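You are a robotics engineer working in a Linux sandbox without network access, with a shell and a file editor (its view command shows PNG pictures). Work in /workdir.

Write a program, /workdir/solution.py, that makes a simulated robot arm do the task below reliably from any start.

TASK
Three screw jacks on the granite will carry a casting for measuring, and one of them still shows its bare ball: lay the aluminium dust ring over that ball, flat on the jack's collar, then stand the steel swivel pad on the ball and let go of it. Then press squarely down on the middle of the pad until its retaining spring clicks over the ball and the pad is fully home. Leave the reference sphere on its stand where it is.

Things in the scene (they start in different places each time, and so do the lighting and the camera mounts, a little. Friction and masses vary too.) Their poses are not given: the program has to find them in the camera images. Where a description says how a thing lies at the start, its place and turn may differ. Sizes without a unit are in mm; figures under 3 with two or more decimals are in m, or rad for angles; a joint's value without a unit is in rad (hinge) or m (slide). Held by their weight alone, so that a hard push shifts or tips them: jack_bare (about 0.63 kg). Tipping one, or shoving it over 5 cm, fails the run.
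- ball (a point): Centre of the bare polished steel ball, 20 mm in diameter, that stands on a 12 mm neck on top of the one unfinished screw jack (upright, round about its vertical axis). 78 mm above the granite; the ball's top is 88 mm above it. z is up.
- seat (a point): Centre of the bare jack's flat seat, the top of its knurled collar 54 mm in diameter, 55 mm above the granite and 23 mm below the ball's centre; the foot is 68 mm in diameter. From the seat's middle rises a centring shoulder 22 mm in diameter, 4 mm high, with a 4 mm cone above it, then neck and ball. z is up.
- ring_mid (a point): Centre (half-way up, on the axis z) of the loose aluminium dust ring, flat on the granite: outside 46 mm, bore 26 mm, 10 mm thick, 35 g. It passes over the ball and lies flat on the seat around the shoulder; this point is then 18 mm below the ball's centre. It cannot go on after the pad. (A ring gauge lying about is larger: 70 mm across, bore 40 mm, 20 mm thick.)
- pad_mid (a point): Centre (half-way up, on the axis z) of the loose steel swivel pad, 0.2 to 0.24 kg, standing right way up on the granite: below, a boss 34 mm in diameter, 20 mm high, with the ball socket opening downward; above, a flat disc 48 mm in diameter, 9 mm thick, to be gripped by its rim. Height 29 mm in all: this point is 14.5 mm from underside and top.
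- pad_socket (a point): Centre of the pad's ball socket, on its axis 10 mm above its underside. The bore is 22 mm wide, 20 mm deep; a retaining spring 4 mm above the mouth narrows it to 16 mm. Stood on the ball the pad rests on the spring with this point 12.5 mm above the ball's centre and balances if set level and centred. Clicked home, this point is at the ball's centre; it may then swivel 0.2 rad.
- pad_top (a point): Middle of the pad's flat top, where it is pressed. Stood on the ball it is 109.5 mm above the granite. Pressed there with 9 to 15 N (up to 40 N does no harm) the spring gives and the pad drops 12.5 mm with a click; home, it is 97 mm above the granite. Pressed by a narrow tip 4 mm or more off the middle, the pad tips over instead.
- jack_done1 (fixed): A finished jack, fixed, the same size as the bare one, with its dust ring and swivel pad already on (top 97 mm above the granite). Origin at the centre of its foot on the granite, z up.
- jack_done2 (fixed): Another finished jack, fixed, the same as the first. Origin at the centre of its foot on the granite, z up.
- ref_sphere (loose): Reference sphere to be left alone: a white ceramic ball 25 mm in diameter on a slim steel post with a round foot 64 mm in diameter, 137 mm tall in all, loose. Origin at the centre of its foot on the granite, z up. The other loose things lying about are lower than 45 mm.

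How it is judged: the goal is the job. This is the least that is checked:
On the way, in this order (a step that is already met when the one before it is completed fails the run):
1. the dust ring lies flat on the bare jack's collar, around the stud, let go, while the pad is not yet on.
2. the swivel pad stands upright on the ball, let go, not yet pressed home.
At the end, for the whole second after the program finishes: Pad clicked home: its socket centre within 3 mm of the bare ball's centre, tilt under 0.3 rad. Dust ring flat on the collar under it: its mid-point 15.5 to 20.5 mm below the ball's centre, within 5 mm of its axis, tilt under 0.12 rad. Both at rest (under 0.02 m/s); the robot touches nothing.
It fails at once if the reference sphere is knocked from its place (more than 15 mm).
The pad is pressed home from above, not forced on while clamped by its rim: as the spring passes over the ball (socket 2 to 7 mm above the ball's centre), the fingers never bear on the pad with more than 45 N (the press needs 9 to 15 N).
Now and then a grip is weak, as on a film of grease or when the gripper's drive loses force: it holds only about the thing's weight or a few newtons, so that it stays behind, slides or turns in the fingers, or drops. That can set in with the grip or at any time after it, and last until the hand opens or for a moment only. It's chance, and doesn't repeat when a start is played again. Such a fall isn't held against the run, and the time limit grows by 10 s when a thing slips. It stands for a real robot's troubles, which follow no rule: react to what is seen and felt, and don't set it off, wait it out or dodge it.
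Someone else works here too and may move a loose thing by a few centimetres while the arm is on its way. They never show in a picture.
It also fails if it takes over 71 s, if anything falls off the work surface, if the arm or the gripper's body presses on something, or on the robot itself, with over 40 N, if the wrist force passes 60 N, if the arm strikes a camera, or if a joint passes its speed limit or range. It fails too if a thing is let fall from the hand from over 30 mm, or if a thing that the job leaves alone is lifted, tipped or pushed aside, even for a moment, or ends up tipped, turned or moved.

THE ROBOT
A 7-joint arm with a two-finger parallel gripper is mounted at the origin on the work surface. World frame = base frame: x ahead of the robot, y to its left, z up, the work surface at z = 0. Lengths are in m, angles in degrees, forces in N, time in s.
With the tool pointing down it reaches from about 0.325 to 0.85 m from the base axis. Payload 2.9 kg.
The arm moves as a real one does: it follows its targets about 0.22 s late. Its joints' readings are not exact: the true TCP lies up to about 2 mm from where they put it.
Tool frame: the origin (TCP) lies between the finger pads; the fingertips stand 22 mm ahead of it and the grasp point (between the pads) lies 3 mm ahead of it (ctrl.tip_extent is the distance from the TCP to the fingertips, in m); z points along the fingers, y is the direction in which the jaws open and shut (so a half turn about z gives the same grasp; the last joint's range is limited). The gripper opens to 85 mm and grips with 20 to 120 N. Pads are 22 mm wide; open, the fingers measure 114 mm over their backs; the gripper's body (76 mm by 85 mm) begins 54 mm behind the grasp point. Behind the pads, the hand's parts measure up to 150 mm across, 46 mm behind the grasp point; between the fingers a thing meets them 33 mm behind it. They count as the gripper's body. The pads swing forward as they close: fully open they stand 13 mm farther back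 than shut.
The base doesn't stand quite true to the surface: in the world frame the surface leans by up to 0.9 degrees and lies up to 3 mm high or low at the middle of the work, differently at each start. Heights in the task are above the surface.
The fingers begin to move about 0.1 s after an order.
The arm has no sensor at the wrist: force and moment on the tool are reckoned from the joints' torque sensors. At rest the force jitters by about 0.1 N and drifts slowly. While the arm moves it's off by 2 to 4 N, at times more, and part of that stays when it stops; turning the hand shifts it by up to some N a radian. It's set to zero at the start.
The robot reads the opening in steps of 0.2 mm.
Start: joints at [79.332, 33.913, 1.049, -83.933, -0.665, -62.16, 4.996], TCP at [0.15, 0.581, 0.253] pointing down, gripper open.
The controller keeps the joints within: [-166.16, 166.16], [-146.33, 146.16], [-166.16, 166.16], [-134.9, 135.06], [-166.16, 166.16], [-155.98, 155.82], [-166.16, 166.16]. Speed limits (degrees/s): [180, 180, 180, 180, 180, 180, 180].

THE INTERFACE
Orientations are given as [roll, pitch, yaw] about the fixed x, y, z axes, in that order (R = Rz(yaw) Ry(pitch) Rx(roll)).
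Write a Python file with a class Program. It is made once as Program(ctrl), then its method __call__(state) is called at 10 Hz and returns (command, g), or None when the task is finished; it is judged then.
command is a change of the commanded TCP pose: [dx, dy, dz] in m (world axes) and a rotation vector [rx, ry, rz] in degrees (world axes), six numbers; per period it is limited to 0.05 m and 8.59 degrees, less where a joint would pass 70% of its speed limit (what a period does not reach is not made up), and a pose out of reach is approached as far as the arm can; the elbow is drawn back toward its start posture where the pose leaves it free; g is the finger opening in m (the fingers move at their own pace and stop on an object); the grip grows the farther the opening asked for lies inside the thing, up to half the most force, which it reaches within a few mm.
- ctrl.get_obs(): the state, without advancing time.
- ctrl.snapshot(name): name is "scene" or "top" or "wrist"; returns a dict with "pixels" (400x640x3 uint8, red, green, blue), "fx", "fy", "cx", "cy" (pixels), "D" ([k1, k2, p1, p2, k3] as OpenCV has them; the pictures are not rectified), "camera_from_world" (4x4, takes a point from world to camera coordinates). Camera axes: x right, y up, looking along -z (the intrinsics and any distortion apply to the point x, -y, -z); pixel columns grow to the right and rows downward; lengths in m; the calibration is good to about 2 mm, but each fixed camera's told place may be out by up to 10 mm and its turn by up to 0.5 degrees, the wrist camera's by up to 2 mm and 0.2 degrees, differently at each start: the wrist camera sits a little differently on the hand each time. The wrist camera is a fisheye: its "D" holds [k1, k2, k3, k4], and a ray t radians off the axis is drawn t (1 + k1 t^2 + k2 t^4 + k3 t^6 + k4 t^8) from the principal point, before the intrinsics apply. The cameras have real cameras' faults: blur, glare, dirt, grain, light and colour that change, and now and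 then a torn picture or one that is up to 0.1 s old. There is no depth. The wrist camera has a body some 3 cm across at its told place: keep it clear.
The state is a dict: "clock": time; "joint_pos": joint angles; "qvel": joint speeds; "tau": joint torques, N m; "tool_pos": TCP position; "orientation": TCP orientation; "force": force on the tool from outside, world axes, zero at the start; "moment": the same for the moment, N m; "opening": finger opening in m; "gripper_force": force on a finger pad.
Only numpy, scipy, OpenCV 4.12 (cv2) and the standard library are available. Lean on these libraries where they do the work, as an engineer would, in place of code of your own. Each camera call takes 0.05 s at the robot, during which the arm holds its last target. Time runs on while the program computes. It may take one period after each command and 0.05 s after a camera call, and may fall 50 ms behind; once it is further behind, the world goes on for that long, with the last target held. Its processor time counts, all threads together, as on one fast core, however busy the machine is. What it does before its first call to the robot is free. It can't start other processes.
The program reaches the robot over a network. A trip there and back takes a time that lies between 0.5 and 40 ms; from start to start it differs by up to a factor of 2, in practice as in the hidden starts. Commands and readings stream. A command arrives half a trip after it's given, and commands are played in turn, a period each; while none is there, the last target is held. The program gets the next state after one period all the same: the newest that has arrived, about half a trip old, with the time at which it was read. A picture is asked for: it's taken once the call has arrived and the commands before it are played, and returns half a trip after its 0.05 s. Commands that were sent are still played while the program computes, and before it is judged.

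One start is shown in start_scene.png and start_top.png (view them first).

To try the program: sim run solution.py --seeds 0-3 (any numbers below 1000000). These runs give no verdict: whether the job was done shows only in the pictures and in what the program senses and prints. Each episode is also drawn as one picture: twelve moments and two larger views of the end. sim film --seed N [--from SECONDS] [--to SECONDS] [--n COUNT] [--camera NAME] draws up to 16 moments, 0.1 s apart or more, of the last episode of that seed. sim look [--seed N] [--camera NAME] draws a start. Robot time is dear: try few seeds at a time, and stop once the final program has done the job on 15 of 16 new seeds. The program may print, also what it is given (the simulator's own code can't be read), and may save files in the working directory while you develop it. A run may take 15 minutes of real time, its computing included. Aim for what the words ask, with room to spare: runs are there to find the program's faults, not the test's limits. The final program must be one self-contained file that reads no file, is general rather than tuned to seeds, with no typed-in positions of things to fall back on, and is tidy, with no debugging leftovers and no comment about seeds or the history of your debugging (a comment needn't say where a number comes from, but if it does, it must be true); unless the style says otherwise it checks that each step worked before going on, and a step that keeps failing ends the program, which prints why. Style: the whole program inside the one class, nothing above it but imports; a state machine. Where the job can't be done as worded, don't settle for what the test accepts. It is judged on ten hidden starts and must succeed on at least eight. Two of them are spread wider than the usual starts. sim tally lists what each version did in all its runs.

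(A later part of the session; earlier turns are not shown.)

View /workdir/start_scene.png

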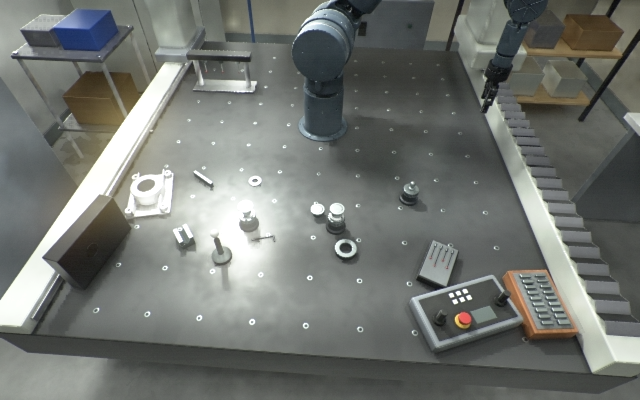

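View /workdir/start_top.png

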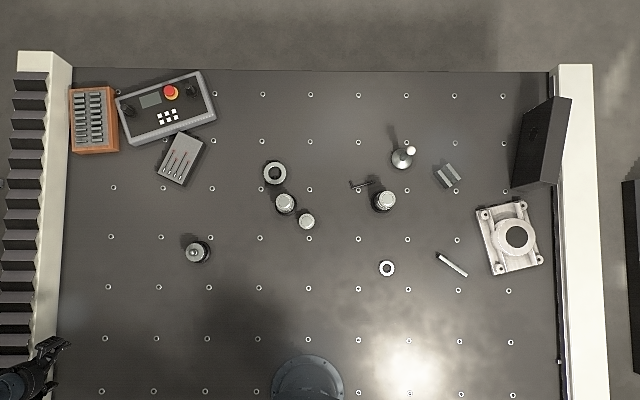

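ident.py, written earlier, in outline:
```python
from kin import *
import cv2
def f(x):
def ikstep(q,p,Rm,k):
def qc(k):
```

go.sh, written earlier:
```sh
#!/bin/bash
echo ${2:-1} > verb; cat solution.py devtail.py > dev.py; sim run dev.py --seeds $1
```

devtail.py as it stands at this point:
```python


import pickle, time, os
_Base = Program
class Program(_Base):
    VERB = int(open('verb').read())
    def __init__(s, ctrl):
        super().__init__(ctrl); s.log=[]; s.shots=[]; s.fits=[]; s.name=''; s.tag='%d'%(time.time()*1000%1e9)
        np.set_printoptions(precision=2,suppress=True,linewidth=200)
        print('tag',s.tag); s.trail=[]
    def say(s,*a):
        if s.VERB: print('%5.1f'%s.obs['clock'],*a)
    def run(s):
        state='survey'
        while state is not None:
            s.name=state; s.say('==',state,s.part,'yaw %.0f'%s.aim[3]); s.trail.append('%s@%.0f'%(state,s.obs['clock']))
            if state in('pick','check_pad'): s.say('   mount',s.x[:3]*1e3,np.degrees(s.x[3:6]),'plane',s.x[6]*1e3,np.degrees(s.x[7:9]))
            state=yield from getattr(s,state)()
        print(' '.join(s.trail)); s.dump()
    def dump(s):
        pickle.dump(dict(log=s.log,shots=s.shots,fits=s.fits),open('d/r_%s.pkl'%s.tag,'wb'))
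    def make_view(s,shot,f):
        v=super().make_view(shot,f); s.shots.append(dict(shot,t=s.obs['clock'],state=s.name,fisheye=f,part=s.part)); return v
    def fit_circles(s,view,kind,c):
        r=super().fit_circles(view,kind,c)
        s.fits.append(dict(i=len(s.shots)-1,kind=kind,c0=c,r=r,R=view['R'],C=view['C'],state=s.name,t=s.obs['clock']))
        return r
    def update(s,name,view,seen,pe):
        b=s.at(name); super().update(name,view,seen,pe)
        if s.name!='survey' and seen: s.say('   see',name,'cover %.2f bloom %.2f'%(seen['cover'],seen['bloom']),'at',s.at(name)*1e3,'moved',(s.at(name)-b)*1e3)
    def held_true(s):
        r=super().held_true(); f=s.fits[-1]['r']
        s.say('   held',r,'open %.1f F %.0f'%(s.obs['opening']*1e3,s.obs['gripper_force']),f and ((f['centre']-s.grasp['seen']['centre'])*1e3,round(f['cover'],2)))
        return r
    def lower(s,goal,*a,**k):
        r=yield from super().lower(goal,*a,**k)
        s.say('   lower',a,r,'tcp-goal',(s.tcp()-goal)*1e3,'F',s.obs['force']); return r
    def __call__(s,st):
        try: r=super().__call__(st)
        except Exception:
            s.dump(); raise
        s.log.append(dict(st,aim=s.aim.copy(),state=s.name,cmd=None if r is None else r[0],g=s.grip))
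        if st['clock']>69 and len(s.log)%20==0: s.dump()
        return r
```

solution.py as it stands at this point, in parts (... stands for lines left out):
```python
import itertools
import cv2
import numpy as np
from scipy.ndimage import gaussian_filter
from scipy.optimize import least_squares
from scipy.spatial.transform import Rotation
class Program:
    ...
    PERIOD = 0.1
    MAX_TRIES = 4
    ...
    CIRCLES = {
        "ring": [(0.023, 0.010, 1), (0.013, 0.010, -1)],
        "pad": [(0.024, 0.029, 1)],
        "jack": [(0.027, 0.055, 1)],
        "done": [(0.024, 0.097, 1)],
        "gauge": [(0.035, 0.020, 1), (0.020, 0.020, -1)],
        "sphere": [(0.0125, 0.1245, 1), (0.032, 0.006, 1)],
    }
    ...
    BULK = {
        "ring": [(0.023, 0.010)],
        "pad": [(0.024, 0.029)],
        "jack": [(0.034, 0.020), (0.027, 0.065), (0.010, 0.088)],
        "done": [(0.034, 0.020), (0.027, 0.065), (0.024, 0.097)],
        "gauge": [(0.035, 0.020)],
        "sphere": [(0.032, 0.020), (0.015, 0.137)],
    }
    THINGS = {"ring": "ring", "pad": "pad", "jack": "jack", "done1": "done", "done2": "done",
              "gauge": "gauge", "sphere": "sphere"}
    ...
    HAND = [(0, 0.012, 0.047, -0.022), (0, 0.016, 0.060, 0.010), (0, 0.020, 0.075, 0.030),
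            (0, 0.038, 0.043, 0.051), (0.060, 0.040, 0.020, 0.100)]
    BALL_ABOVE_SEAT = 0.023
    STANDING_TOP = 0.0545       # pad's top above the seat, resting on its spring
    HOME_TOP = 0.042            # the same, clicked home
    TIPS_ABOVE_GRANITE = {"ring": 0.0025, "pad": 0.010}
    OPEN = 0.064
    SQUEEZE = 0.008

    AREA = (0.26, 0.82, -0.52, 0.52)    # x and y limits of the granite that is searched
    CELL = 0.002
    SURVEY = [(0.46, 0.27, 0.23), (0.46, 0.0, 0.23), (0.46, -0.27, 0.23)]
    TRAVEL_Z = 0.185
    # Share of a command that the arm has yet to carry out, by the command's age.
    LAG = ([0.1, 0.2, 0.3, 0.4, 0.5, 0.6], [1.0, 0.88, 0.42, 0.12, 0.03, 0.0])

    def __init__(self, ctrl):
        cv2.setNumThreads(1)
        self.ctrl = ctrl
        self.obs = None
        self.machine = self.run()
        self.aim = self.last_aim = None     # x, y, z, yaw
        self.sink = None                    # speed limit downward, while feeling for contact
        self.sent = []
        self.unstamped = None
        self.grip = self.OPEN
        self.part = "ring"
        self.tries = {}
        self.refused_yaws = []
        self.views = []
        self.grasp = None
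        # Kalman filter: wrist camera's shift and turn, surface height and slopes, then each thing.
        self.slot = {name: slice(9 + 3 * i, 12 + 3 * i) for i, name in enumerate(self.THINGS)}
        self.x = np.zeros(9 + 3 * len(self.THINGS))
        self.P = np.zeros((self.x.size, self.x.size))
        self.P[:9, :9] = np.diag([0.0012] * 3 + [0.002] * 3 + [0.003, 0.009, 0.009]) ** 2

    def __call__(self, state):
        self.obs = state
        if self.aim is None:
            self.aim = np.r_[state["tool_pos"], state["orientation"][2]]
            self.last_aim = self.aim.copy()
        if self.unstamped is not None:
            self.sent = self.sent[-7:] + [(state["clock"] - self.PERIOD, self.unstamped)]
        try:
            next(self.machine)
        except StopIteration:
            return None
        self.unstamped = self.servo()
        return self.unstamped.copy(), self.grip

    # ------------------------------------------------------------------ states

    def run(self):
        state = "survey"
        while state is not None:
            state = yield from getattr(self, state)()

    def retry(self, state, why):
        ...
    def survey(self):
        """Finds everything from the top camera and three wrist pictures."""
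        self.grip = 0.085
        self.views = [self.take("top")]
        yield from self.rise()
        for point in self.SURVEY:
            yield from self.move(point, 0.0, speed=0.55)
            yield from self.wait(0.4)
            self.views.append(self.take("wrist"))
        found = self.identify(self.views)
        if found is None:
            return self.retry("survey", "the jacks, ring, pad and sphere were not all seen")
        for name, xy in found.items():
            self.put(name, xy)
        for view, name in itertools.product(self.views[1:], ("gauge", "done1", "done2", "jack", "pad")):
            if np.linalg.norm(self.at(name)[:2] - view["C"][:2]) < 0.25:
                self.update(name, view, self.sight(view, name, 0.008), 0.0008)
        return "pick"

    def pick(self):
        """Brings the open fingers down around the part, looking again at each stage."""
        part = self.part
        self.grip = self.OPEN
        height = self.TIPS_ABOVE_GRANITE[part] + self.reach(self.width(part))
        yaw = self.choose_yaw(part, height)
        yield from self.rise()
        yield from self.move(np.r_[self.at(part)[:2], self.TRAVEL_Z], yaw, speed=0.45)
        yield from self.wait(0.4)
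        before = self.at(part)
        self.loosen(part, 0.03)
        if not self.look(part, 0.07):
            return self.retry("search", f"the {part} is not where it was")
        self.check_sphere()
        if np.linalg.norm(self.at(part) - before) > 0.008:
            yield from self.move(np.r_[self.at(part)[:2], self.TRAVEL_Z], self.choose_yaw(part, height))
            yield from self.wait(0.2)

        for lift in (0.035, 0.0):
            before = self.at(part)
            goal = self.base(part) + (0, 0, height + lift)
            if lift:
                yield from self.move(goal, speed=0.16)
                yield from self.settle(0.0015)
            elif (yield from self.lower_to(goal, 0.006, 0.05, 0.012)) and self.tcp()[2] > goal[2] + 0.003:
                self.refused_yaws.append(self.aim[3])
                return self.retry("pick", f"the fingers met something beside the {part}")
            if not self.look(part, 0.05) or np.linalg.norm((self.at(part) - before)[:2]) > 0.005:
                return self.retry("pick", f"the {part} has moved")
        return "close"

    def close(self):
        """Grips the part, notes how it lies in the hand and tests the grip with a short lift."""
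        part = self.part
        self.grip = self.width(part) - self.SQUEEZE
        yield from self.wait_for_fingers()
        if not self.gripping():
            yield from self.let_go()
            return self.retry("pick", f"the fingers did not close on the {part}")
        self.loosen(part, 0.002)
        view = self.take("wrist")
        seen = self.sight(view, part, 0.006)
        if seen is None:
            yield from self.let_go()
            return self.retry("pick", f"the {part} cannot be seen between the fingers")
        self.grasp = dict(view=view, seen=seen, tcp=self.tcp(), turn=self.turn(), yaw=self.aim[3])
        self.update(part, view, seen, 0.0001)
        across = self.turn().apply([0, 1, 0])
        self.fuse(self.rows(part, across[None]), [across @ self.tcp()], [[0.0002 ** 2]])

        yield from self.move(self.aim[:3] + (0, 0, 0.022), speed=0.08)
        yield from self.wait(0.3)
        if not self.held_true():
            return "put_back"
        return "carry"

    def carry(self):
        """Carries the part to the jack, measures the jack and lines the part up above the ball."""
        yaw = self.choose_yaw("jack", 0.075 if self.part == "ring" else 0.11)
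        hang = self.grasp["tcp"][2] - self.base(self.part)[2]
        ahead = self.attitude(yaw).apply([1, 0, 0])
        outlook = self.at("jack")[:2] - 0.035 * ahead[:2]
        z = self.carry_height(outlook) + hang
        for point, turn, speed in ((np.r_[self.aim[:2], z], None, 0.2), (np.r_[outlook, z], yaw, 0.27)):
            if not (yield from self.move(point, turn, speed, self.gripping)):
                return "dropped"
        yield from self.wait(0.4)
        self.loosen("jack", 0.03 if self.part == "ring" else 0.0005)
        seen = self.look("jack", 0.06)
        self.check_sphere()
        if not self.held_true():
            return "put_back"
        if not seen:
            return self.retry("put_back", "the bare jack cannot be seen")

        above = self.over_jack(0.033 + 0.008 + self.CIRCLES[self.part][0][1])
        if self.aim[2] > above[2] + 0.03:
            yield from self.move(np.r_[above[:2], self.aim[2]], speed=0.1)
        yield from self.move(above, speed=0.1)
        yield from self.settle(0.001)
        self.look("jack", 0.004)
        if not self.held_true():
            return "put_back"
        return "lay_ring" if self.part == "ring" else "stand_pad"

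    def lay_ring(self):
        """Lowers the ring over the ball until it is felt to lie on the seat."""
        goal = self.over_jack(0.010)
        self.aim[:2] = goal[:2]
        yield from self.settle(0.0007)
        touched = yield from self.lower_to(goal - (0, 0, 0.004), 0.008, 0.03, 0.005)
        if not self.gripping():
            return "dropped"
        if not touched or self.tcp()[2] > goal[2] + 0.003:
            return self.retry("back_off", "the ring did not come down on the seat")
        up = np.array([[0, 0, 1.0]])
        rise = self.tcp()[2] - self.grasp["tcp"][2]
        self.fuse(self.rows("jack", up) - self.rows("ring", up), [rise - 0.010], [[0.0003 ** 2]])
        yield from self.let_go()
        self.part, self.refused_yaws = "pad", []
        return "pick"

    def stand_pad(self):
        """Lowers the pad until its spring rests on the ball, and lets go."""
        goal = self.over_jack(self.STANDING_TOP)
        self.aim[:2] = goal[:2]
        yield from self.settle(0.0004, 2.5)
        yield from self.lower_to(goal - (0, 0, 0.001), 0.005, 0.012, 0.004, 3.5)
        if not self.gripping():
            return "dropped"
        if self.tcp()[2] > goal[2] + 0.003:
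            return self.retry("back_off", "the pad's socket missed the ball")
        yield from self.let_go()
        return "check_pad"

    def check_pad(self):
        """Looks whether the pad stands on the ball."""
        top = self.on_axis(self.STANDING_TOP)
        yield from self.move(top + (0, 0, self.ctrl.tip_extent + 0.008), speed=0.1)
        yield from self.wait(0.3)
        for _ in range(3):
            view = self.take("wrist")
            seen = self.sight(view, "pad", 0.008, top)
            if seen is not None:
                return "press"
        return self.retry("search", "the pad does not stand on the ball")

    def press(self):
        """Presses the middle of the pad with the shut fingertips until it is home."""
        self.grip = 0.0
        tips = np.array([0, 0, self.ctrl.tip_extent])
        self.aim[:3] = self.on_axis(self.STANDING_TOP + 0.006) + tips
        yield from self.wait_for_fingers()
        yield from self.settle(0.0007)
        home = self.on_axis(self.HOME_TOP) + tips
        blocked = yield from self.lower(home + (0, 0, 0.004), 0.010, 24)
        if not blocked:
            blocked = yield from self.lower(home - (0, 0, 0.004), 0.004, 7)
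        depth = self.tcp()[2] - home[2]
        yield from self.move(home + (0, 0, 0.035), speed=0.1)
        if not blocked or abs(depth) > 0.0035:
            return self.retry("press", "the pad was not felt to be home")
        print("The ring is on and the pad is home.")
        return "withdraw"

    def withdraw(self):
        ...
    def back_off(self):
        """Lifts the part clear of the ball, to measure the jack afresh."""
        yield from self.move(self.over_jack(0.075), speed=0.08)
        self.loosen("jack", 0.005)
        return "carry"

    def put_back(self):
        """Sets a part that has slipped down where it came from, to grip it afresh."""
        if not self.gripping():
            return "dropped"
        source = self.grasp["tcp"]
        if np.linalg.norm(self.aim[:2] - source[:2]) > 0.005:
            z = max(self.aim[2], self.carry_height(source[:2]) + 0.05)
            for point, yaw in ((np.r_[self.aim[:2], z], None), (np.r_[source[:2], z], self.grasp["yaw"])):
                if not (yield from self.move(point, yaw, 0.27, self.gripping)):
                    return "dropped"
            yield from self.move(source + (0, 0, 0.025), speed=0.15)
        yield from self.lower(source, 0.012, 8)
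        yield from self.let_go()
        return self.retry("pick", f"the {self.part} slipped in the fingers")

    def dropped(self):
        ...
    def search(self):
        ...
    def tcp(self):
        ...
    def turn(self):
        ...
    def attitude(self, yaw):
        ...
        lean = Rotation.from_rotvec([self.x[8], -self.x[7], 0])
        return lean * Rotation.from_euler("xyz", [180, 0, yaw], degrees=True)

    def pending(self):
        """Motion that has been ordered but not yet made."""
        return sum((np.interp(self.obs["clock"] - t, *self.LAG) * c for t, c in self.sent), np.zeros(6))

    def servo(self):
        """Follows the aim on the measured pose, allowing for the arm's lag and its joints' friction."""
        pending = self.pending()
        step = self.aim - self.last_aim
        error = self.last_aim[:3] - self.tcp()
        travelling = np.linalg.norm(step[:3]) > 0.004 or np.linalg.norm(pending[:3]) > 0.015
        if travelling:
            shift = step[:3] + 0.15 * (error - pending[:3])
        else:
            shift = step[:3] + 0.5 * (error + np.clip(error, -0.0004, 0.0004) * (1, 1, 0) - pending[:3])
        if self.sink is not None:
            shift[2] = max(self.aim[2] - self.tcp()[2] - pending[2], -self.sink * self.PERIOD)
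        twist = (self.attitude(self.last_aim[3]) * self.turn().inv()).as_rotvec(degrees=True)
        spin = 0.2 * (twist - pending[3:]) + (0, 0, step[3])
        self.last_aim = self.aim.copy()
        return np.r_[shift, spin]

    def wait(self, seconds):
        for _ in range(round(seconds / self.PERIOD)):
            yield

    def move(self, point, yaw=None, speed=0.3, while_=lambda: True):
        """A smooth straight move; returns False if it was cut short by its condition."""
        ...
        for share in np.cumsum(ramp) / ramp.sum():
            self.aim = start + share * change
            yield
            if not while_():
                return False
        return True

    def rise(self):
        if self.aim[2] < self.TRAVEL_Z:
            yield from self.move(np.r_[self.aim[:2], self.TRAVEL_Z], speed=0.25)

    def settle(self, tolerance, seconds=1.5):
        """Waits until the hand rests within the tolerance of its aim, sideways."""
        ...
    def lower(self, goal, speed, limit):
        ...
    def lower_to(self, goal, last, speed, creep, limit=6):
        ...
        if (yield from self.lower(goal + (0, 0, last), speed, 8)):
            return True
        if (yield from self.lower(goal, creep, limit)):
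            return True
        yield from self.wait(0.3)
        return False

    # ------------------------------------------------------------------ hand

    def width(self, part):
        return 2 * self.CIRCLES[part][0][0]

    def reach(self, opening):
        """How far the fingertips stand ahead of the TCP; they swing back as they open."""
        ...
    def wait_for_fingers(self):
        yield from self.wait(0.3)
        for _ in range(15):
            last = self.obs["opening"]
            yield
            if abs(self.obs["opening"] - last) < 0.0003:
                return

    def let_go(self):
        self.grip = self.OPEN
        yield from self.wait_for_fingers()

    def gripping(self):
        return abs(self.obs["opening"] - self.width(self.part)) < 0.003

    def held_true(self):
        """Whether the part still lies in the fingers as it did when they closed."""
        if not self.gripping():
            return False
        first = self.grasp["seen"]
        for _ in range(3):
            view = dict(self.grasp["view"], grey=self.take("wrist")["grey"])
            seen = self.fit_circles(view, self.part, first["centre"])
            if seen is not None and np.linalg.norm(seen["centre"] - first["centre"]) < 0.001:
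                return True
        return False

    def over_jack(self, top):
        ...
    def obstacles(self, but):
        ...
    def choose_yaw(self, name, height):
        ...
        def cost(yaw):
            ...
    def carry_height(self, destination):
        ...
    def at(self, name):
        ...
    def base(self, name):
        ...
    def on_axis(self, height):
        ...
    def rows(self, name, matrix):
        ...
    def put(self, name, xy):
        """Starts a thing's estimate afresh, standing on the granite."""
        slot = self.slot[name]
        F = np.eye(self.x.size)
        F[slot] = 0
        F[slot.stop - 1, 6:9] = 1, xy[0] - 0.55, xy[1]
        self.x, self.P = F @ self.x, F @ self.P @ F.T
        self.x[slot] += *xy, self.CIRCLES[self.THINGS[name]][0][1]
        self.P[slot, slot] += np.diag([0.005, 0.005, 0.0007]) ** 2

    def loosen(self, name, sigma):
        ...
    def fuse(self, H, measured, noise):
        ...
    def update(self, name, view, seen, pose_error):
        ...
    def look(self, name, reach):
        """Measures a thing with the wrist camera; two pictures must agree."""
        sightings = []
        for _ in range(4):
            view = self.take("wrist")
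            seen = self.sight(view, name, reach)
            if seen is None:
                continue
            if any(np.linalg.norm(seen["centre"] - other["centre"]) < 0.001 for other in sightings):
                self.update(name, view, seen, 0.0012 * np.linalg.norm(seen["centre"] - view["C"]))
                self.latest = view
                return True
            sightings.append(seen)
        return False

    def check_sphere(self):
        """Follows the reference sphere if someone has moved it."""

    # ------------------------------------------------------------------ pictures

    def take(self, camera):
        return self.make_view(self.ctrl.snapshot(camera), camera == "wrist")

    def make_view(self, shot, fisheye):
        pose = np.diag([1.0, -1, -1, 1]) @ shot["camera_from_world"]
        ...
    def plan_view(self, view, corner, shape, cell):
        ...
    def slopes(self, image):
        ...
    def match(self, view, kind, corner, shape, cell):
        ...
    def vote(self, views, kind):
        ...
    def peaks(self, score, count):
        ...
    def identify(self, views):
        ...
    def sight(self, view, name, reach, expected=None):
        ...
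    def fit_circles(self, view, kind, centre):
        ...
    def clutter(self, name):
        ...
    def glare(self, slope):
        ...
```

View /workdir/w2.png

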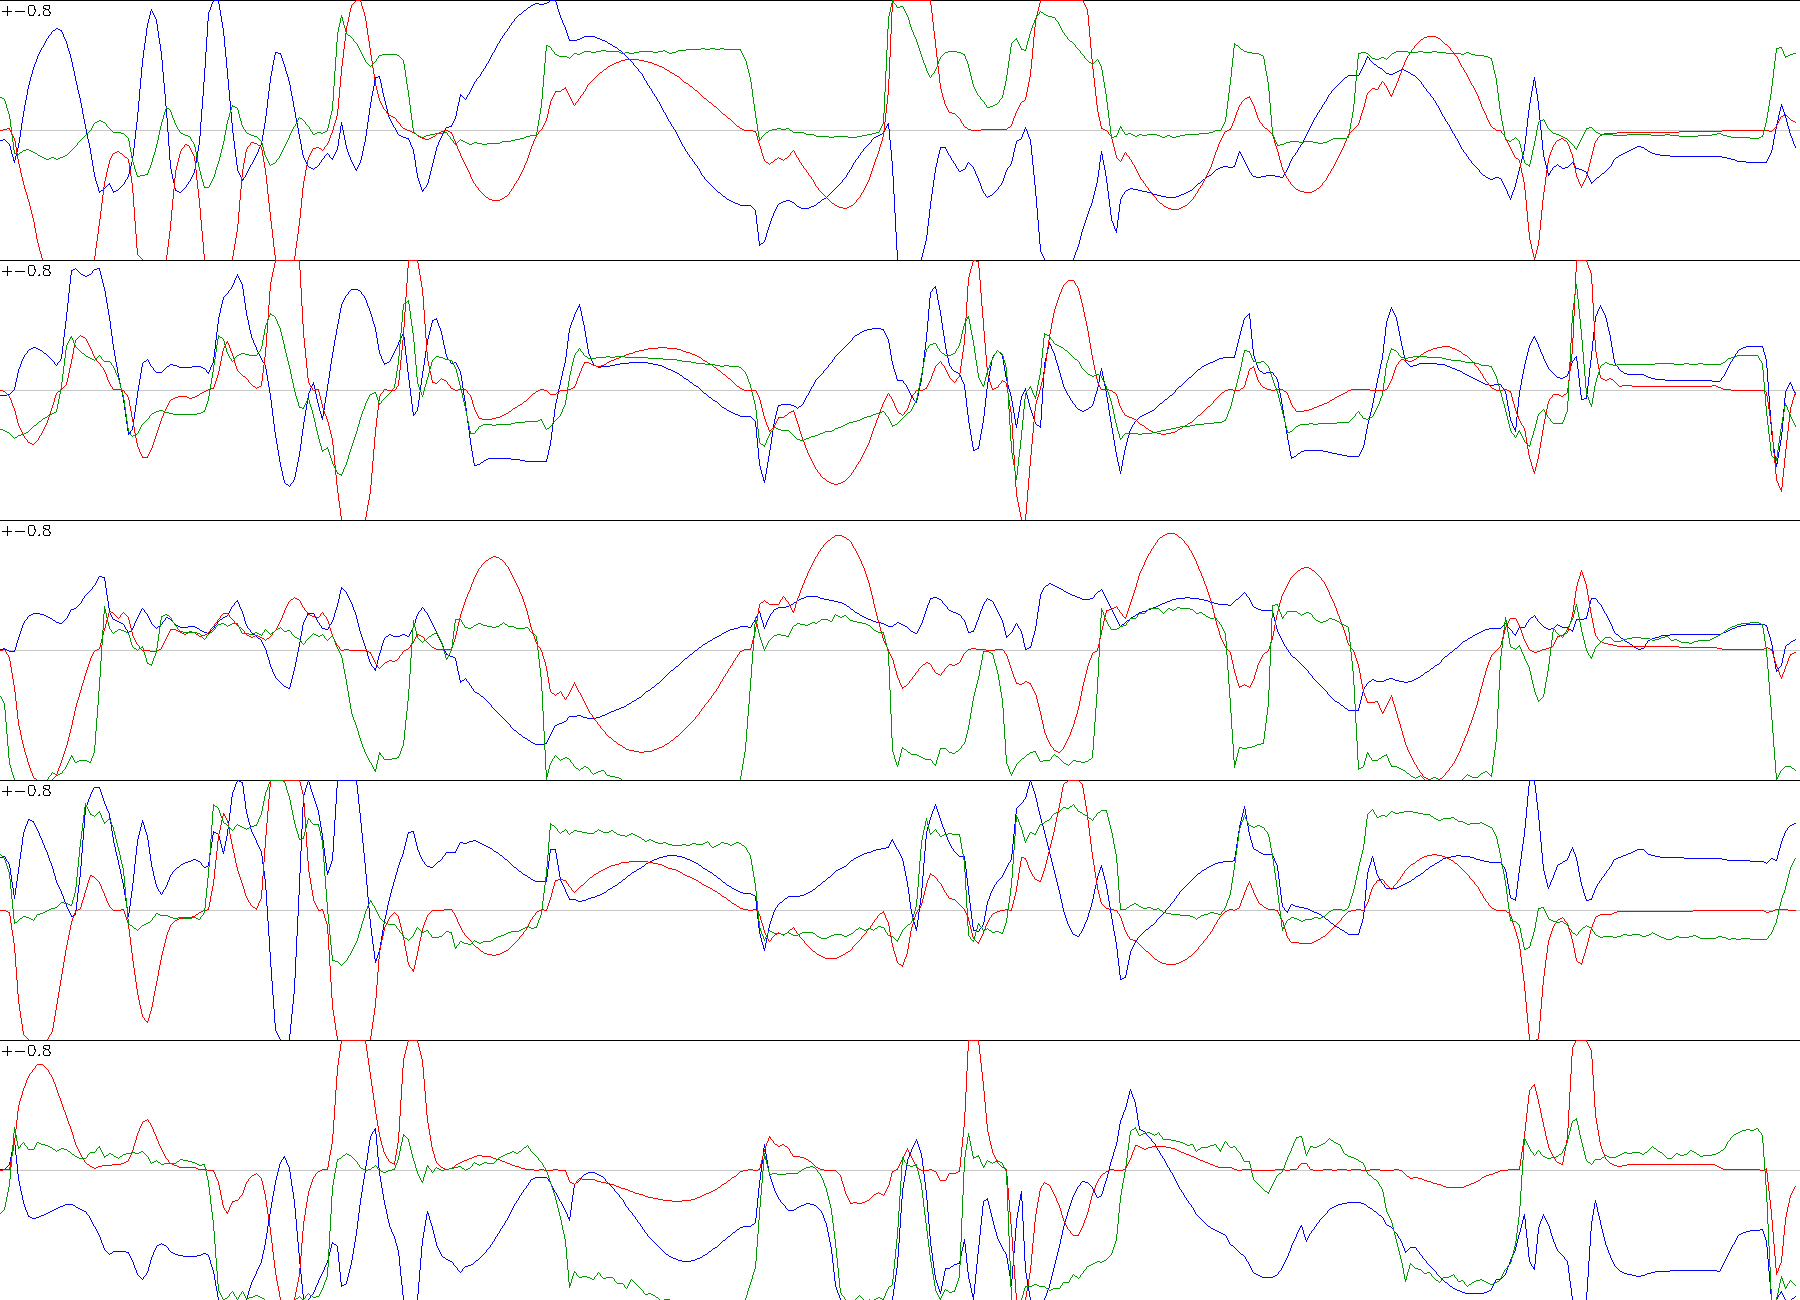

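```bash
cd /workdir; python3 -c "
from ident import *
print(fk(Q0,OFF)[0]*1e3,R.from_matrix(fk(Q0,OFF)[1]).as_euler('xyz',degrees=True))"
cat > ed.py <<'E'
import re
def sub(a,b,f='solution.py'):
    s=open(f).read(); assert s.count(a)==1,(s.count(a),a); open(f,'w').write(s.replace(a,b))
def between(a,b,new,f='solution.py'):
    s=open(f).read(); i=s.index(a); j=s.index(b,i) if b else len(s); open(f,'w').write(s[:i]+new+s[j:])
E
python3 - <<'E'
from ed import *
sub('''    LAG = ([0.1, 0.2, 0.3, 0.4, 0.5, 0.6], [1.0, 0.88, 0.42, 0.12, 0.03, 0.0])''','''    LAG = ([0.08, 0.18, 0.28, 0.38, 0.48, 0.58], [1.0, 0.88, 0.42, 0.12, 0.03, 0.0])
    # The controller's first target; the arm itself may start a few mm off it.
    START = (0.15, 0.581, 0.253)''')
between("        self.aim = self.last_aim = None","        self.grip = self.OPEN\n        self.part",'''        self.aim = None             # x, y, z and yaw that the hand should have
        self.target = None          # position and turn that the controller has been given
        self.trim = np.zeros(6)
        self.misses = []
        self.sent = []
        self.command = None
''')
between("        if self.aim is None:","    # ------------------------------------------------------------------ states",'''        if self.aim is None:
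            at_start = np.linalg.norm(self.tcp() - self.START) < 0.02
            self.aim = np.r_[self.START if at_start else self.tcp(), state["orientation"][2]]
            self.target = self.aim[:3].copy(), self.attitude(self.aim[3])
        else:
            self.sent = self.sent[-7:] + [(state["clock"] - self.PERIOD, self.command)]
        self.watch_tracking()
        try:
            next(self.machine)
        except StopIteration:
            return None
        self.command = self.next_command()
        return self.command.copy(), self.grip

''')
between("    def servo(self):","    def wait(self",'''    def watch_tracking(self):
        """Notes how far the hand will end up from its aim, and trims away a miss that lasts.

        Friction holds a joint back for a moment whenever it reverses. The controller makes that up
        itself, and correcting it from here as well would only make the arm hunt.
        """
        pending = self.pending()
        twist = (self.turn() * self.attitude(self.aim[3]).inv()).as_rotvec(degrees=True)
        miss = np.r_[self.tcp() - self.aim[:3], twist] + pending
        self.misses = self.misses[-6:] + [miss]
        steady = len(self.misses) == 7 and np.ptp(self.misses, axis=0)[:3].max() < 0.0005
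        if steady and np.linalg.norm(pending[:3]) < 0.004 and np.linalg.norm(miss[:3]) > 0.0016:
            self.trim -= miss
            self.misses = [miss]

    def next_command(self):
        position, turn = self.target
        wanted = Rotation.from_rotvec(self.trim[3:], degrees=True) * self.attitude(self.aim[3])
        shift = self.aim[:3] + self.trim[:3] - position
        spin = (wanted * turn.inv()).as_rotvec(degrees=True)
        shift /= max(1, np.linalg.norm(shift) / 0.048)
        spin /= max(1, np.linalg.norm(spin) / 8)
        self.target = position + shift, Rotation.from_rotvec(spin, degrees=True) * turn
        return np.r_[shift, spin]

''')
between("    def rise(self):","    # ------------------------------------------------------------------ hand",'''    def lift(self, z, speed, while_=lambda: True):
        """Goes straight up, gently at first because the hand swerves as the joints reverse."""
        for step in (0.001, 0.0015, 0.002):
            self.aim[2] += step
            yield
        self.trim[:] = 0
        return (yield from self.move(np.r_[self.aim[:2], z], None, speed, while_))

    def rise(self):
        if self.aim[2] < self.TRAVEL_Z - 0.01:
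            yield from self.lift(self.TRAVEL_Z, 0.25)

    def settle(self, tolerance, seconds=1.5):
        """Waits until the hand rests within the tolerance of its aim, sideways."""
        for _ in range(round(seconds / self.PERIOD)):
            last = self.tcp()
            yield
            error = self.aim[:3] - self.tcp()
            if (np.linalg.norm(error[:2]) < tolerance and abs(error[2]) < 0.002
                    and np.linalg.norm(self.tcp() - last) < 0.0008):
                return

    def lower(self, z, speed, creep, last, limit, tolerance=np.inf):
        """Goes down to z, creeping the `last` part of the way and pausing while off its line by more
        than the tolerance. Stops and returns True if the upward force grows by `limit`."""
        forces = [self.obs["force"][2]]
        patience = 15
        while patience > 0 or self.aim[2] > z:
            left = self.aim[2] - z
            if left <= 0 or (patience > 0 and np.linalg.norm(self.misses[-1][:2]) > tolerance):
                patience -= 1
            else:
                rate = min(speed, max(creep, 4 * (left - last)), creep + 0.02 * len(forces))
                self.aim[2] = max(z, self.aim[2] - rate * self.PERIOD)
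                if self.aim[2] == z:
                    patience = 12
            yield
            if self.obs["force"][2] - np.median(forces[-12:]) > limit:
                self.aim[2] = self.tcp()[2] + 0.0002
                return True
            if self.aim[2] <= z and self.tcp()[2] < z + 0.0005:
                break
            forces.append(self.obs["force"][2])
        return False

''')
sub("self.sight(view, name, 0.008), 0.0008)","self.sight(view, name, 0.008), 0.002)")
sub("speed=0.55)","speed=0.45)")
sub("np.diag([0.005, 0.005, 0.0007])","np.diag([0.005, 0.005, 0.001])")
between("        self.check_sphere()\n        if np.linalg","        if np.linalg","")
sub("        self.check_sphere()\n","")
between("    def check_sphere","    # ------------------------------------------------------------------ pictures","")
sub("                self.latest = view\n","")
sub('''                yield from self.settle(0.0015)
            elif (yield from self.lower_to(goal, 0.006, 0.05, 0.012)) and self.tcp()[2] > goal[2] + 0.003:
                self.refused_yaws.append(self.aim[3])
                return self.retry("pick", f"the fingers met something beside the {part}")
''','''                yield from self.settle(0.002)
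            else:
                self.aim[:2] = goal[:2]
                if (yield from self.lower(goal[2], 0.05, 0.012, 0.003, 7, 0.003)):
                    if self.tcp()[2] > goal[2] + 0.003:
                        self.refused_yaws.append(self.aim[3])
                        return self.retry("pick", f"the fingers met something beside the {part}")
                    yield from self.move(self.aim[:3] + (0, 0, 0.004))
                    yield from self.settle(0.002)
''')
sub('''        seen = self.sight(view, part, 0.006)
''','''        self.obs = self.ctrl.get_obs()
        seen = self.sight(view, part, 0.006)
''')
sub('''        yield from self.move(self.aim[:3] + (0, 0, 0.022), speed=0.08)
        yield from self.wait(0.3)''','''        yield from self.lift(self.aim[2] + 0.022, 0.08)
        yield from self.wait(0.3)''')
sub('''        if self.aim[2] > above[2] + 0.03:
            yield from self.move(np.r_[above[:2], self.aim[2]], speed=0.1)
        yield from self.move(above, speed=0.1)
''','''        yield from self.move(np.r_[above[:2], self.aim[2]], speed=0.12)
        yield from self.move(above, speed=0.05)
''')
sub('''        yield from self.settle(0.0007)
        touched = yield from self.lower_to(goal - (0, 0, 0.004), 0.008, 0.03, 0.005)''','''        touched = yield from self.lower(goal[2] - 0.004, 0.03, 0.005, 0.007, 6, 0.0015)''')
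sub('''        yield from self.settle(0.0004, 2.5)
        yield from self.lower_to(goal - (0, 0, 0.001), 0.005, 0.012, 0.004, 3.5)''','''        yield from self.lower(goal[2] - 0.0015, 0.010, 0.004, 0.004, 4, 0.0006)''')
between('        top = self.on_axis(self.STANDING_TOP)\n','        for _ in range(3):','''        top = self.on_axis(self.STANDING_TOP)
        yield from self.lift(top[2] + self.ctrl.tip_extent + 0.018, 0.1)
        yield from self.wait(0.3)
''')
between('        tips = np.array([0, 0, self.ctrl','        if not blocked or','''        tips = np.array([0, 0, self.ctrl.tip_extent])
        yield from self.move(self.on_axis(self.STANDING_TOP + 0.005) + tips, speed=0.025)
        yield from self.wait_for_fingers()
        yield from self.settle(0.001)
        home = self.on_axis(self.HOME_TOP)[2] + self.ctrl.tip_extent
        blocked = yield from self.lower(home + 0.003, 0.010, 0.010, 0, 24, 0.0015)
        if not blocked:
            blocked = yield from self.lower(home - 0.004, 0.004, 0.004, 0, 8)
        depth = self.tcp()[2] - home
        yield from self.lift(home + 0.035, 0.1)
''')
sub("yield from self.move(self.over_jack(0.075), speed=0.08)","yield from self.lift(self.over_jack(0.075)[2], 0.08)")
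sub("yield from self.lower(source, 0.012, 8)","yield from self.lower(source[2], 0.03, 0.012, 0.012, 8)")
sub('''    def let_go(self):
        self.grip = self.OPEN''','''    def let_go(self, opening=OPEN):
        self.grip = opening''')
sub('''        yield from self.let_go()
        return "check_pad"''','''        yield from self.let_go(0.078)
        return "check_pad"''')
sub("        self.grip = self.OPEN\n        height =","        self.grip = self.OPEN\n        height =")
sub("r=yield from super().lower(goal,*a,**k)\n        s.say('   lower',a,r,'tcp-goal',(s.tcp()-goal)*1e3,","r=yield from super().lower(goal,*a,**k)\n        s.say('   lower',r,'tcp-goal',(s.tcp()-np.r_[s.aim[:2],goal])*1e3,'trim',s.trim[:3]*1e3,",'devtail.py')
E
./go.sh 0-3
```

```text
[ 150.077  580.935  253.280] [-179.997    0.000 -104.483]
seed 0: ran (42.97 s, 0.62 s of it while the program computed)
  peaks (forces smoothed over 0.04 s; joint_speed as a share of its limit): {'wrist_N': 22.33, 'joint_speed': 0.49}
  printed:
    tag 214848648
      0.0 == survey ring yaw 76
      4.9 == pick ring yaw 0
      4.9    mount [-0.05 -0.11  0.31] [-0.   -0.03  0.05] plane 2.066948951967405 [0.05 0.11]
      6.6    see ring cover 0.94 bloom 0.86 at [ 432.24 -189.79   11.59] moved [ 0.24  0.21 -0.  ]
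      8.1    see ring cover 0.83 bloom 0.42 at [ 431.83 -189.86    9.07] moved [-0.41 -0.08 -2.52]
      9.8    lower False tcp-goal [ 0.05 -0.06  0.44] trim [0. 0. 0.] F [ 4.29 -7.64  0.34]
      9.8    see ring cover 0.96 bloom 0.20 at [ 432.24 -190.08   10.12] moved [ 0.4  -0.22  1.05]
      9.8 == close ring yaw -4
     10.4    see ring cover 0.72 bloom 0.02 at [ 432.5  -189.31   10.12] moved [ 0.26  0.78 -0.  ]
     11.4    held True open 43.2 F 61 (array([0.33, 0.27, 0.  ]), np.float64(0.76))
     11.4 == carry ring yaw -4
     14.8    see jack cover 0.93 bloom 0.37 at [395.85 326.91  57.59] moved [ 0.28 -0.18  0.  ]
     14.8    held True open 43.2 F 61 (array([0.83, 0.42, 0.  ]), np.float64(0.52))
     16.5    see jack cover 0.76 bloom 0.21 at [396.11 326.96  59.09] moved [0.25 0.05 1.5 ]
     16.5    held True open 43.2 F 61 (array([0.24, 0.56, 0.  ]), np.float64(0.51))
     16.5 == lay_ring ring yaw 20
     19.2    lower True tcp-goal [ 0.09 -0.06  4.23] trim [0. 0. 0.] F [ 2.49 -4.64  9.89]
     19.6 == pick pad yaw 20
     19.6    mount [ 0.64 -0.02  0.28] [0.03 0.02 0.06] plane 1.6510524837428262 [0.01 0.43]
     22.6    see pad cover 1.00 bloom 0.84 at [450.3   60.08  31.16] moved [-0.24 -0.55 -0.  ]
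     24.0    see pad cover 1.00 bloom 0.41 at [450.72  60.25  31.16] moved [0.42 0.17 0.  ]
     25.6    lower False tcp-goal [ 0.01 -0.06  0.48] trim [0. 0. 0.] F [-4.1  -0.21  1.19]
     25.6    see pad cover 0.93 bloom 0.11 at [450.85  60.4   31.52] moved [0.13 0.15 0.36]
     25.6 == close pad yaw 108
     26.2    see pad cover 0.78 bloom -0.02 at [451.75  60.44  31.53] moved [0.9  0.04 0.01]
     27.2    held True open 45.8 F 62 (array([ 0.  , -0.01,  0.  ]), np.float64(0.76))
     27.2 == carry pad yaw 108
     29.8    see jack cover 0.47 bloom 0.38 at [396.13 326.73  59.29] moved [-0.09 -0.21 -0.06]
     29.8    held True open 45.8 F 62 (array([-0.4 ,  0.41,  0.  ]), np.float64(0.57))
     31.9    see jack cover 0.40 bloom -0.13 at [396.41 326.67  59.3 ] moved [ 0.28 -0.05  0.01]
     31.9    held True open 45.8 F 62 (array([-0.35,  0.25,  0.  ]), np.float64(0.62))
     31.9 == stand_pad pad yaw 40
     34.7    lower True tcp-goal [ 0.21 -0.29  1.7 ] trim [0. 0. 0.] F [ 3.3  -1.18  2.6 ]
     35.2 == check_pad pad yaw 40
     35.2    mount [ 0.49 -0.34  0.2 ] [0.04 0.08 0.1 ] plane 1.800350466697876 [0.01 0.43]
     36.3 == press pad yaw 40
     39.1    lower False tcp-goal [-0.13 -0.12  0.33] trim [0. 0. 0.] F [2.25 1.67 0.3 ]
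     40.2    lower True tcp-goal [ 0.22 -0.08  4.36] trim [0. 0. 0.] F [ 0.59 -1.43 10.07]
    The ring is on and the pad is home.
     41.0 == withdraw pad yaw 40
    survey@0 pick@5 close@10 carry@11 lay_ring@16 pick@20 close@26 carry@27 stand_pad@32 check_pad@35 press@36 withdraw@41
seed 1: ran (43.35 s, 0.66 s of it while the program computed)
  peaks (forces smoothed over 0.04 s; joint_speed as a share of its limit): {'wrist_N': 13.27, 'joint_speed': 0.27}
  printed:
    tag 214848674
      0.0 == survey ring yaw 76
      4.9 == pick ring yaw 0
      4.9    mount [ 0.18  0.22 -0.15] [-0.   -0.02  0.04] plane -1.2948822861761993 [-0.09 -0.11]
      7.4    see ring cover 0.74 bloom -0.39 at [577.07 170.33   8.33] moved [ 1.07  0.33 -0.  ]
      8.9    see ring cover 0.92 bloom -0.59 at [576.95 170.49   7.44] moved [-0.12  0.16 -0.9 ]
     10.6    lower False tcp-goal [-0.31 -0.1   0.41] trim [0. 0. 0.] F [-2.66  1.71  1.12]
     10.6    see ring cover 0.95 bloom -0.54 at [576.92 170.57   7.42] moved [-0.03  0.08 -0.02]
     10.6 == close ring yaw 16
     11.2    see ring cover 0.97 bloom -0.61 at [577.11 172.74   7.41] moved [ 0.18  2.18 -0.01]
     12.2    held True open 43.0 F 61 (array([-0.02,  0.13,  0.  ]), np.float64(0.92))
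     12.2 == carry ring yaw 16
     14.1    see jack cover 1.00 bloom -0.81 at [690.49  69.6   52.91] moved [ 0.41 -0.87 -0.  ]
     14.1    held True open 43.0 F 61 (array([-0.05,  0.07,  0.  ]), np.float64(0.78))
     15.9    see jack cover 0.85 bloom -0.89 at [690.42  69.47  52.36] moved [-0.07 -0.14 -0.55]
     15.9    held True open 43.0 F 61 (array([-0.06,  0.08,  0.  ]), np.float64(0.9))
     15.9 == lay_ring ring yaw 16
     19.1    lower True tcp-goal [ 0.12 -0.08  2.33] trim [0. 0. 0.] F [-5.68 -1.26  8.54]
     19.5 == pick pad yaw 16
     19.5    mount [ 2.54  0.36 -0.24] [ 0.03 -0.03  0.01] plane -2.1291810856512803 [-0.31 -0.02]
     22.2    see pad cover 1.00 bloom -0.41 at [ 405.89 -231.77   27.73] moved [0.7  0.72 0.  ]
     23.7    see pad cover 1.00 bloom -0.43 at [ 406.26 -231.94   29.51] moved [ 0.36 -0.17  1.78]
     25.4    lower False tcp-goal [0.06 0.05 0.42] trim [0. 0. 0.] F [-5.03  4.04  1.42]
     25.4    see pad cover 1.00 bloom -0.72 at [ 406.37 -231.99   29.81] moved [ 0.12 -0.05  0.3 ]
     25.4 == close pad yaw -30
     25.9    see pad cover 0.97 bloom -0.83 at [ 406.71 -232.45   29.8 ] moved [ 0.34 -0.46 -0.02]
     26.9    held True open 45.8 F 62 (array([ 0.09, -0.01,  0.  ]), np.float64(0.89))
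     26.9 == carry pad yaw -30
     29.9    see jack cover 0.46 bloom -0.71 at [691.01  69.57  51.68] moved [0.9  0.12 0.23]
     29.9    held True open 45.8 F 62 (array([ 0.02, -0.12,  0.  ]), np.float64(0.78))
     31.6    see jack cover 0.50 bloom -0.99 at [690.97  69.58  51.72] moved [-0.04  0.01  0.04]
     31.6    held True open 45.8 F 62 (array([ 0.07, -0.13,  0.  ]), np.float64(0.75))
     31.6 == stand_pad pad yaw -34
     35.0    lower True tcp-goal [ 0.31 -0.04  0.91] trim [0. 0. 0.] F [-6.49  2.68  4.3 ]
     35.5 == check_pad pad yaw -34
     35.5    mount [ 2.52  0.02 -0.19] [ 0.04 -0.03  0.02] plane -1.2922095954455082 [-0.44 -0.21]
     36.6 == press pad yaw -34
     39.4    lower False tcp-goal [-0.08 -0.12  0.22] trim [0. 0. 0.] F [-7.11  2.94  0.45]
     40.6    lower True tcp-goal [-0.03 -0.47  4.09] trim [0. 0. 0.] F [-9.55  6.02 10.75]
    The ring is on and the pad is home.
     41.3 == withdraw pad yaw -34
    survey@0 pick@5 close@11 carry@12 lay_ring@16 pick@19 close@25 carry@27 stand_pad@32 check_pad@35 press@37 withdraw@41
seed 2: ran (31.37 s, 0.63 s of it while the program computed)
  peaks (forces smoothed over 0.04 s; joint_speed as a share of its limit): {'wrist_N': 13.59, 'joint_speed': 0.37}; upsets: ['dust_ring was moved 19 mm at 6.5 s']
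  printed:
    tag 214848674
      0.0 == survey ring yaw 76
      4.9 == pick ring yaw 0
      4.9    mount [0.   0.02 0.04] [-0.   -0.02  0.04] plane 0.2447133426225612 [ 0.01 -0.02]
      7.0    see ring cover 0.65 bloom -0.29 at [613.88 -86.45  10.27] moved [17.88 -8.45 -0.02]
      9.2    see ring cover 0.53 bloom -0.20 at [613.79 -85.85   8.9 ] moved [-0.09  0.6  -1.37]
     10.9    lower False tcp-goal [ 0.09 -0.08  0.42] trim [0. 0. 0.] F [-1.24 -2.61 -0.35]
     10.9    see ring cover 0.56 bloom -0.47 at [613.81 -85.88   8.95] moved [ 0.02 -0.03  0.05]
     10.9 == close ring yaw -18
    11.9 s: the fingers did not close on the ring; trying again.
     11.9 == pick ring yaw -18
     11.9    mount [-0.16  0.26 -0.02] [ 0.01 -0.05  0.03] plane -0.5452938594632198 [-0.04  0.13]
     13.5    see ring cover 0.71 bloom -0.34 at [614.23 -85.29   8.95] moved [0.42 0.59 0.  ]
     15.0    see ring cover 0.56 bloom -0.33 at [614.49 -85.15   8.83] moved [ 0.25  0.14 -0.12]
     16.6    lower False tcp-goal [-0.23 -0.26  0.35] trim [0. 0. 0.] F [-1.63 -0.77  0.63]
     16.6    see ring cover 0.47 bloom -0.16 at [614.62 -85.02   8.7 ] moved [ 0.13  0.13 -0.13]
     16.6 == close ring yaw -18
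    17.5 s: the fingers did not close on the ring; trying again.
     17.5 == pick ring yaw -18
     17.5    mount [ 0.02  0.15 -0.08] [ 0.02 -0.1   0.02] plane -0.6955918143958078 [-0.03  0.16]
     19.1    see ring cover 0.77 bloom -0.42 at [614.56 -84.51   8.7 ] moved [-0.06  0.51 -0.  ]
     21.1    see ring cover 0.65 bloom -0.32 at [614.75 -84.43   8.62] moved [ 0.2   0.08 -0.08]
     22.7    lower False tcp-goal [-0.63 -0.38  0.28] trim [0. 0. 0.] F [-2.67 -3.46 -0.66]
     22.7    see ring cover 0.47 bloom -0.22 at [614.79 -84.4    8.5 ] moved [ 0.04  0.03 -0.12]
     22.7 == close ring yaw -18
    23.6 s: the fingers did not close on the ring; trying again.
     23.6 == pick ring yaw -18
     23.6    mount [ 0.12  0.11 -0.11] [ 0.03 -0.12  0.01] plane -0.790173108215795 [-0.04  0.17]
     25.2    see ring cover 0.74 bloom -0.40 at [614.72 -84.18   8.5 ] moved [-0.07  0.21 -0.  ]
     26.8    see ring cover 0.69 bloom -0.32 at [614.94 -84.05   8.47] moved [ 0.21  0.13 -0.03]
     28.4    lower False tcp-goal [-0.81 -0.83  0.32] trim [0. 0. 0.] F [-1.28 -1.81  0.51]
     28.4    see ring cover 0.58 bloom -0.29 at [614.98 -83.99   8.5 ] moved [0.04 0.07 0.03]
     28.4 == close ring yaw -18
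    Stopped: the fingers did not close on the ring, and trying again has not helped.
     29.4 == withdraw ring yaw -18
    survey@0 pick@5 close@11 pick@12 close@17 pick@18 close@23 pick@24 close@28 withdraw@29
seed 3: ran (30.62 s, 0.7 s of it while the program computed)
  peaks (forces smoothed over 0.04 s; joint_speed as a share of its limit): {'wrist_N': 19.0, 'joint_speed': 0.27}; upsets: ['dust_ring was moved 25 mm at 2.4 s']
  printed:
    tag 214848728
      0.0 == survey ring yaw 76
      4.9 == pick ring yaw 0
      4.9    mount [ 0.03  0.16 -0.13] [-0.01 -0.01  0.04] plane -1.0650919604156532 [0.08 0.14]
      7.3    see ring cover 0.51 bloom -0.13 at [490.56  59.98   9.  ] moved [ 0.56 -0.02 -0.  ]
      8.8    see ring cover 0.57 bloom -0.45 at [490.56  60.03   7.63] moved [ 0.    0.05 -1.37]
     10.4    lower False tcp-goal [-0.68 -0.19  0.39] trim [0. 0. 0.] F [-0.81 -2.01 -2.39]
     10.4    see ring cover 0.74 bloom -0.51 at [490.43  60.03   7.18] moved [-0.14 -0.   -0.45]
     10.4 == close ring yaw 7
    11.3 s: the fingers did not close on the ring; trying again.
     11.3 == pick ring yaw 7
     11.3    mount [ 0.08  0.24 -0.28] [ 0.03 -0.02  0.03] plane -2.1146738859138927 [0.21 0.  ]
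     12.9    see ring cover 0.67 bloom -0.27 at [490.35  61.26   7.18] moved [-0.08  1.23  0.  ]
     14.6    see ring cover 0.78 bloom -0.51 at [490.34  61.29   7.19] moved [-0.01  0.03  0.01]
     16.2    lower False tcp-goal [-0.49 -0.15  0.35] trim [0. 0. 0.] F [-0.13 -3.23 -1.12]
     16.2    see ring cover 0.83 bloom -0.59 at [490.36  61.25   7.3 ] moved [ 0.03 -0.04  0.11]
     16.2 == close ring yaw 7
    17.1 s: the fingers did not close on the ring; trying again.
     17.1 == pick ring yaw 7
     17.1    mount [ 0.07  0.24 -0.27] [ 0.03 -0.02  0.03] plane -2.051781463097892 [0.21 0.01]
     18.7    see ring cover 0.67 bloom -0.37 at [490.16  62.51   7.3 ] moved [-0.2   1.25  0.  ]
     20.3    see ring cover 0.74 bloom -0.50 at [490.2   62.56   7.26] moved [ 0.04  0.05 -0.04]
     21.9    lower False tcp-goal [-0.45 -0.15  0.36] trim [0. 0. 0.] F [ 0.72 -1.55  0.49]
     21.9    see ring cover 0.81 bloom -0.59 at [490.22  62.5    7.33] moved [ 0.02 -0.06  0.07]
     21.9 == close ring yaw 7
    22.8 s: the fingers did not close on the ring; trying again.
     22.8 == pick ring yaw 7
     22.8    mount [ 0.07  0.24 -0.27] [ 0.03 -0.02  0.03] plane -2.031296666411962 [0.21 0.01]
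     24.4    see ring cover 0.68 bloom -0.35 at [490.01  63.75   7.33] moved [-0.22  1.25  0.  ]
     26.1    see ring cover 0.78 bloom -0.52 at [490.04  63.8    7.3 ] moved [ 0.04  0.05 -0.03]
     27.7    lower False tcp-goal [-0.44 -0.15  0.36] trim [0. 0. 0.] F [-0.12 -3.19 -2.22]
     27.7    see ring cover 0.81 bloom -0.61 at [490.06  63.74   7.36] moved [ 0.01 -0.06  0.06]
     27.7 == close ring yaw 7
    Stopped: the fingers did not close on the ring, and trying again has not helped.
     28.6 == withdraw ring yaw 7
    survey@0 pick@5 close@10 pick@11 close@16 pick@17 close@22 pick@23 close@28 withdraw@29
seed 0 drawn, picture: /workdir/pics/film_17_0.png
seed 1 drawn, picture: /workdir/pics/film_17_1.png
seed 2 drawn, picture: /workdir/pics/film_17_2.png
seed 3 drawn, picture: /workdir/pics/film_17_3.png
4 run
```

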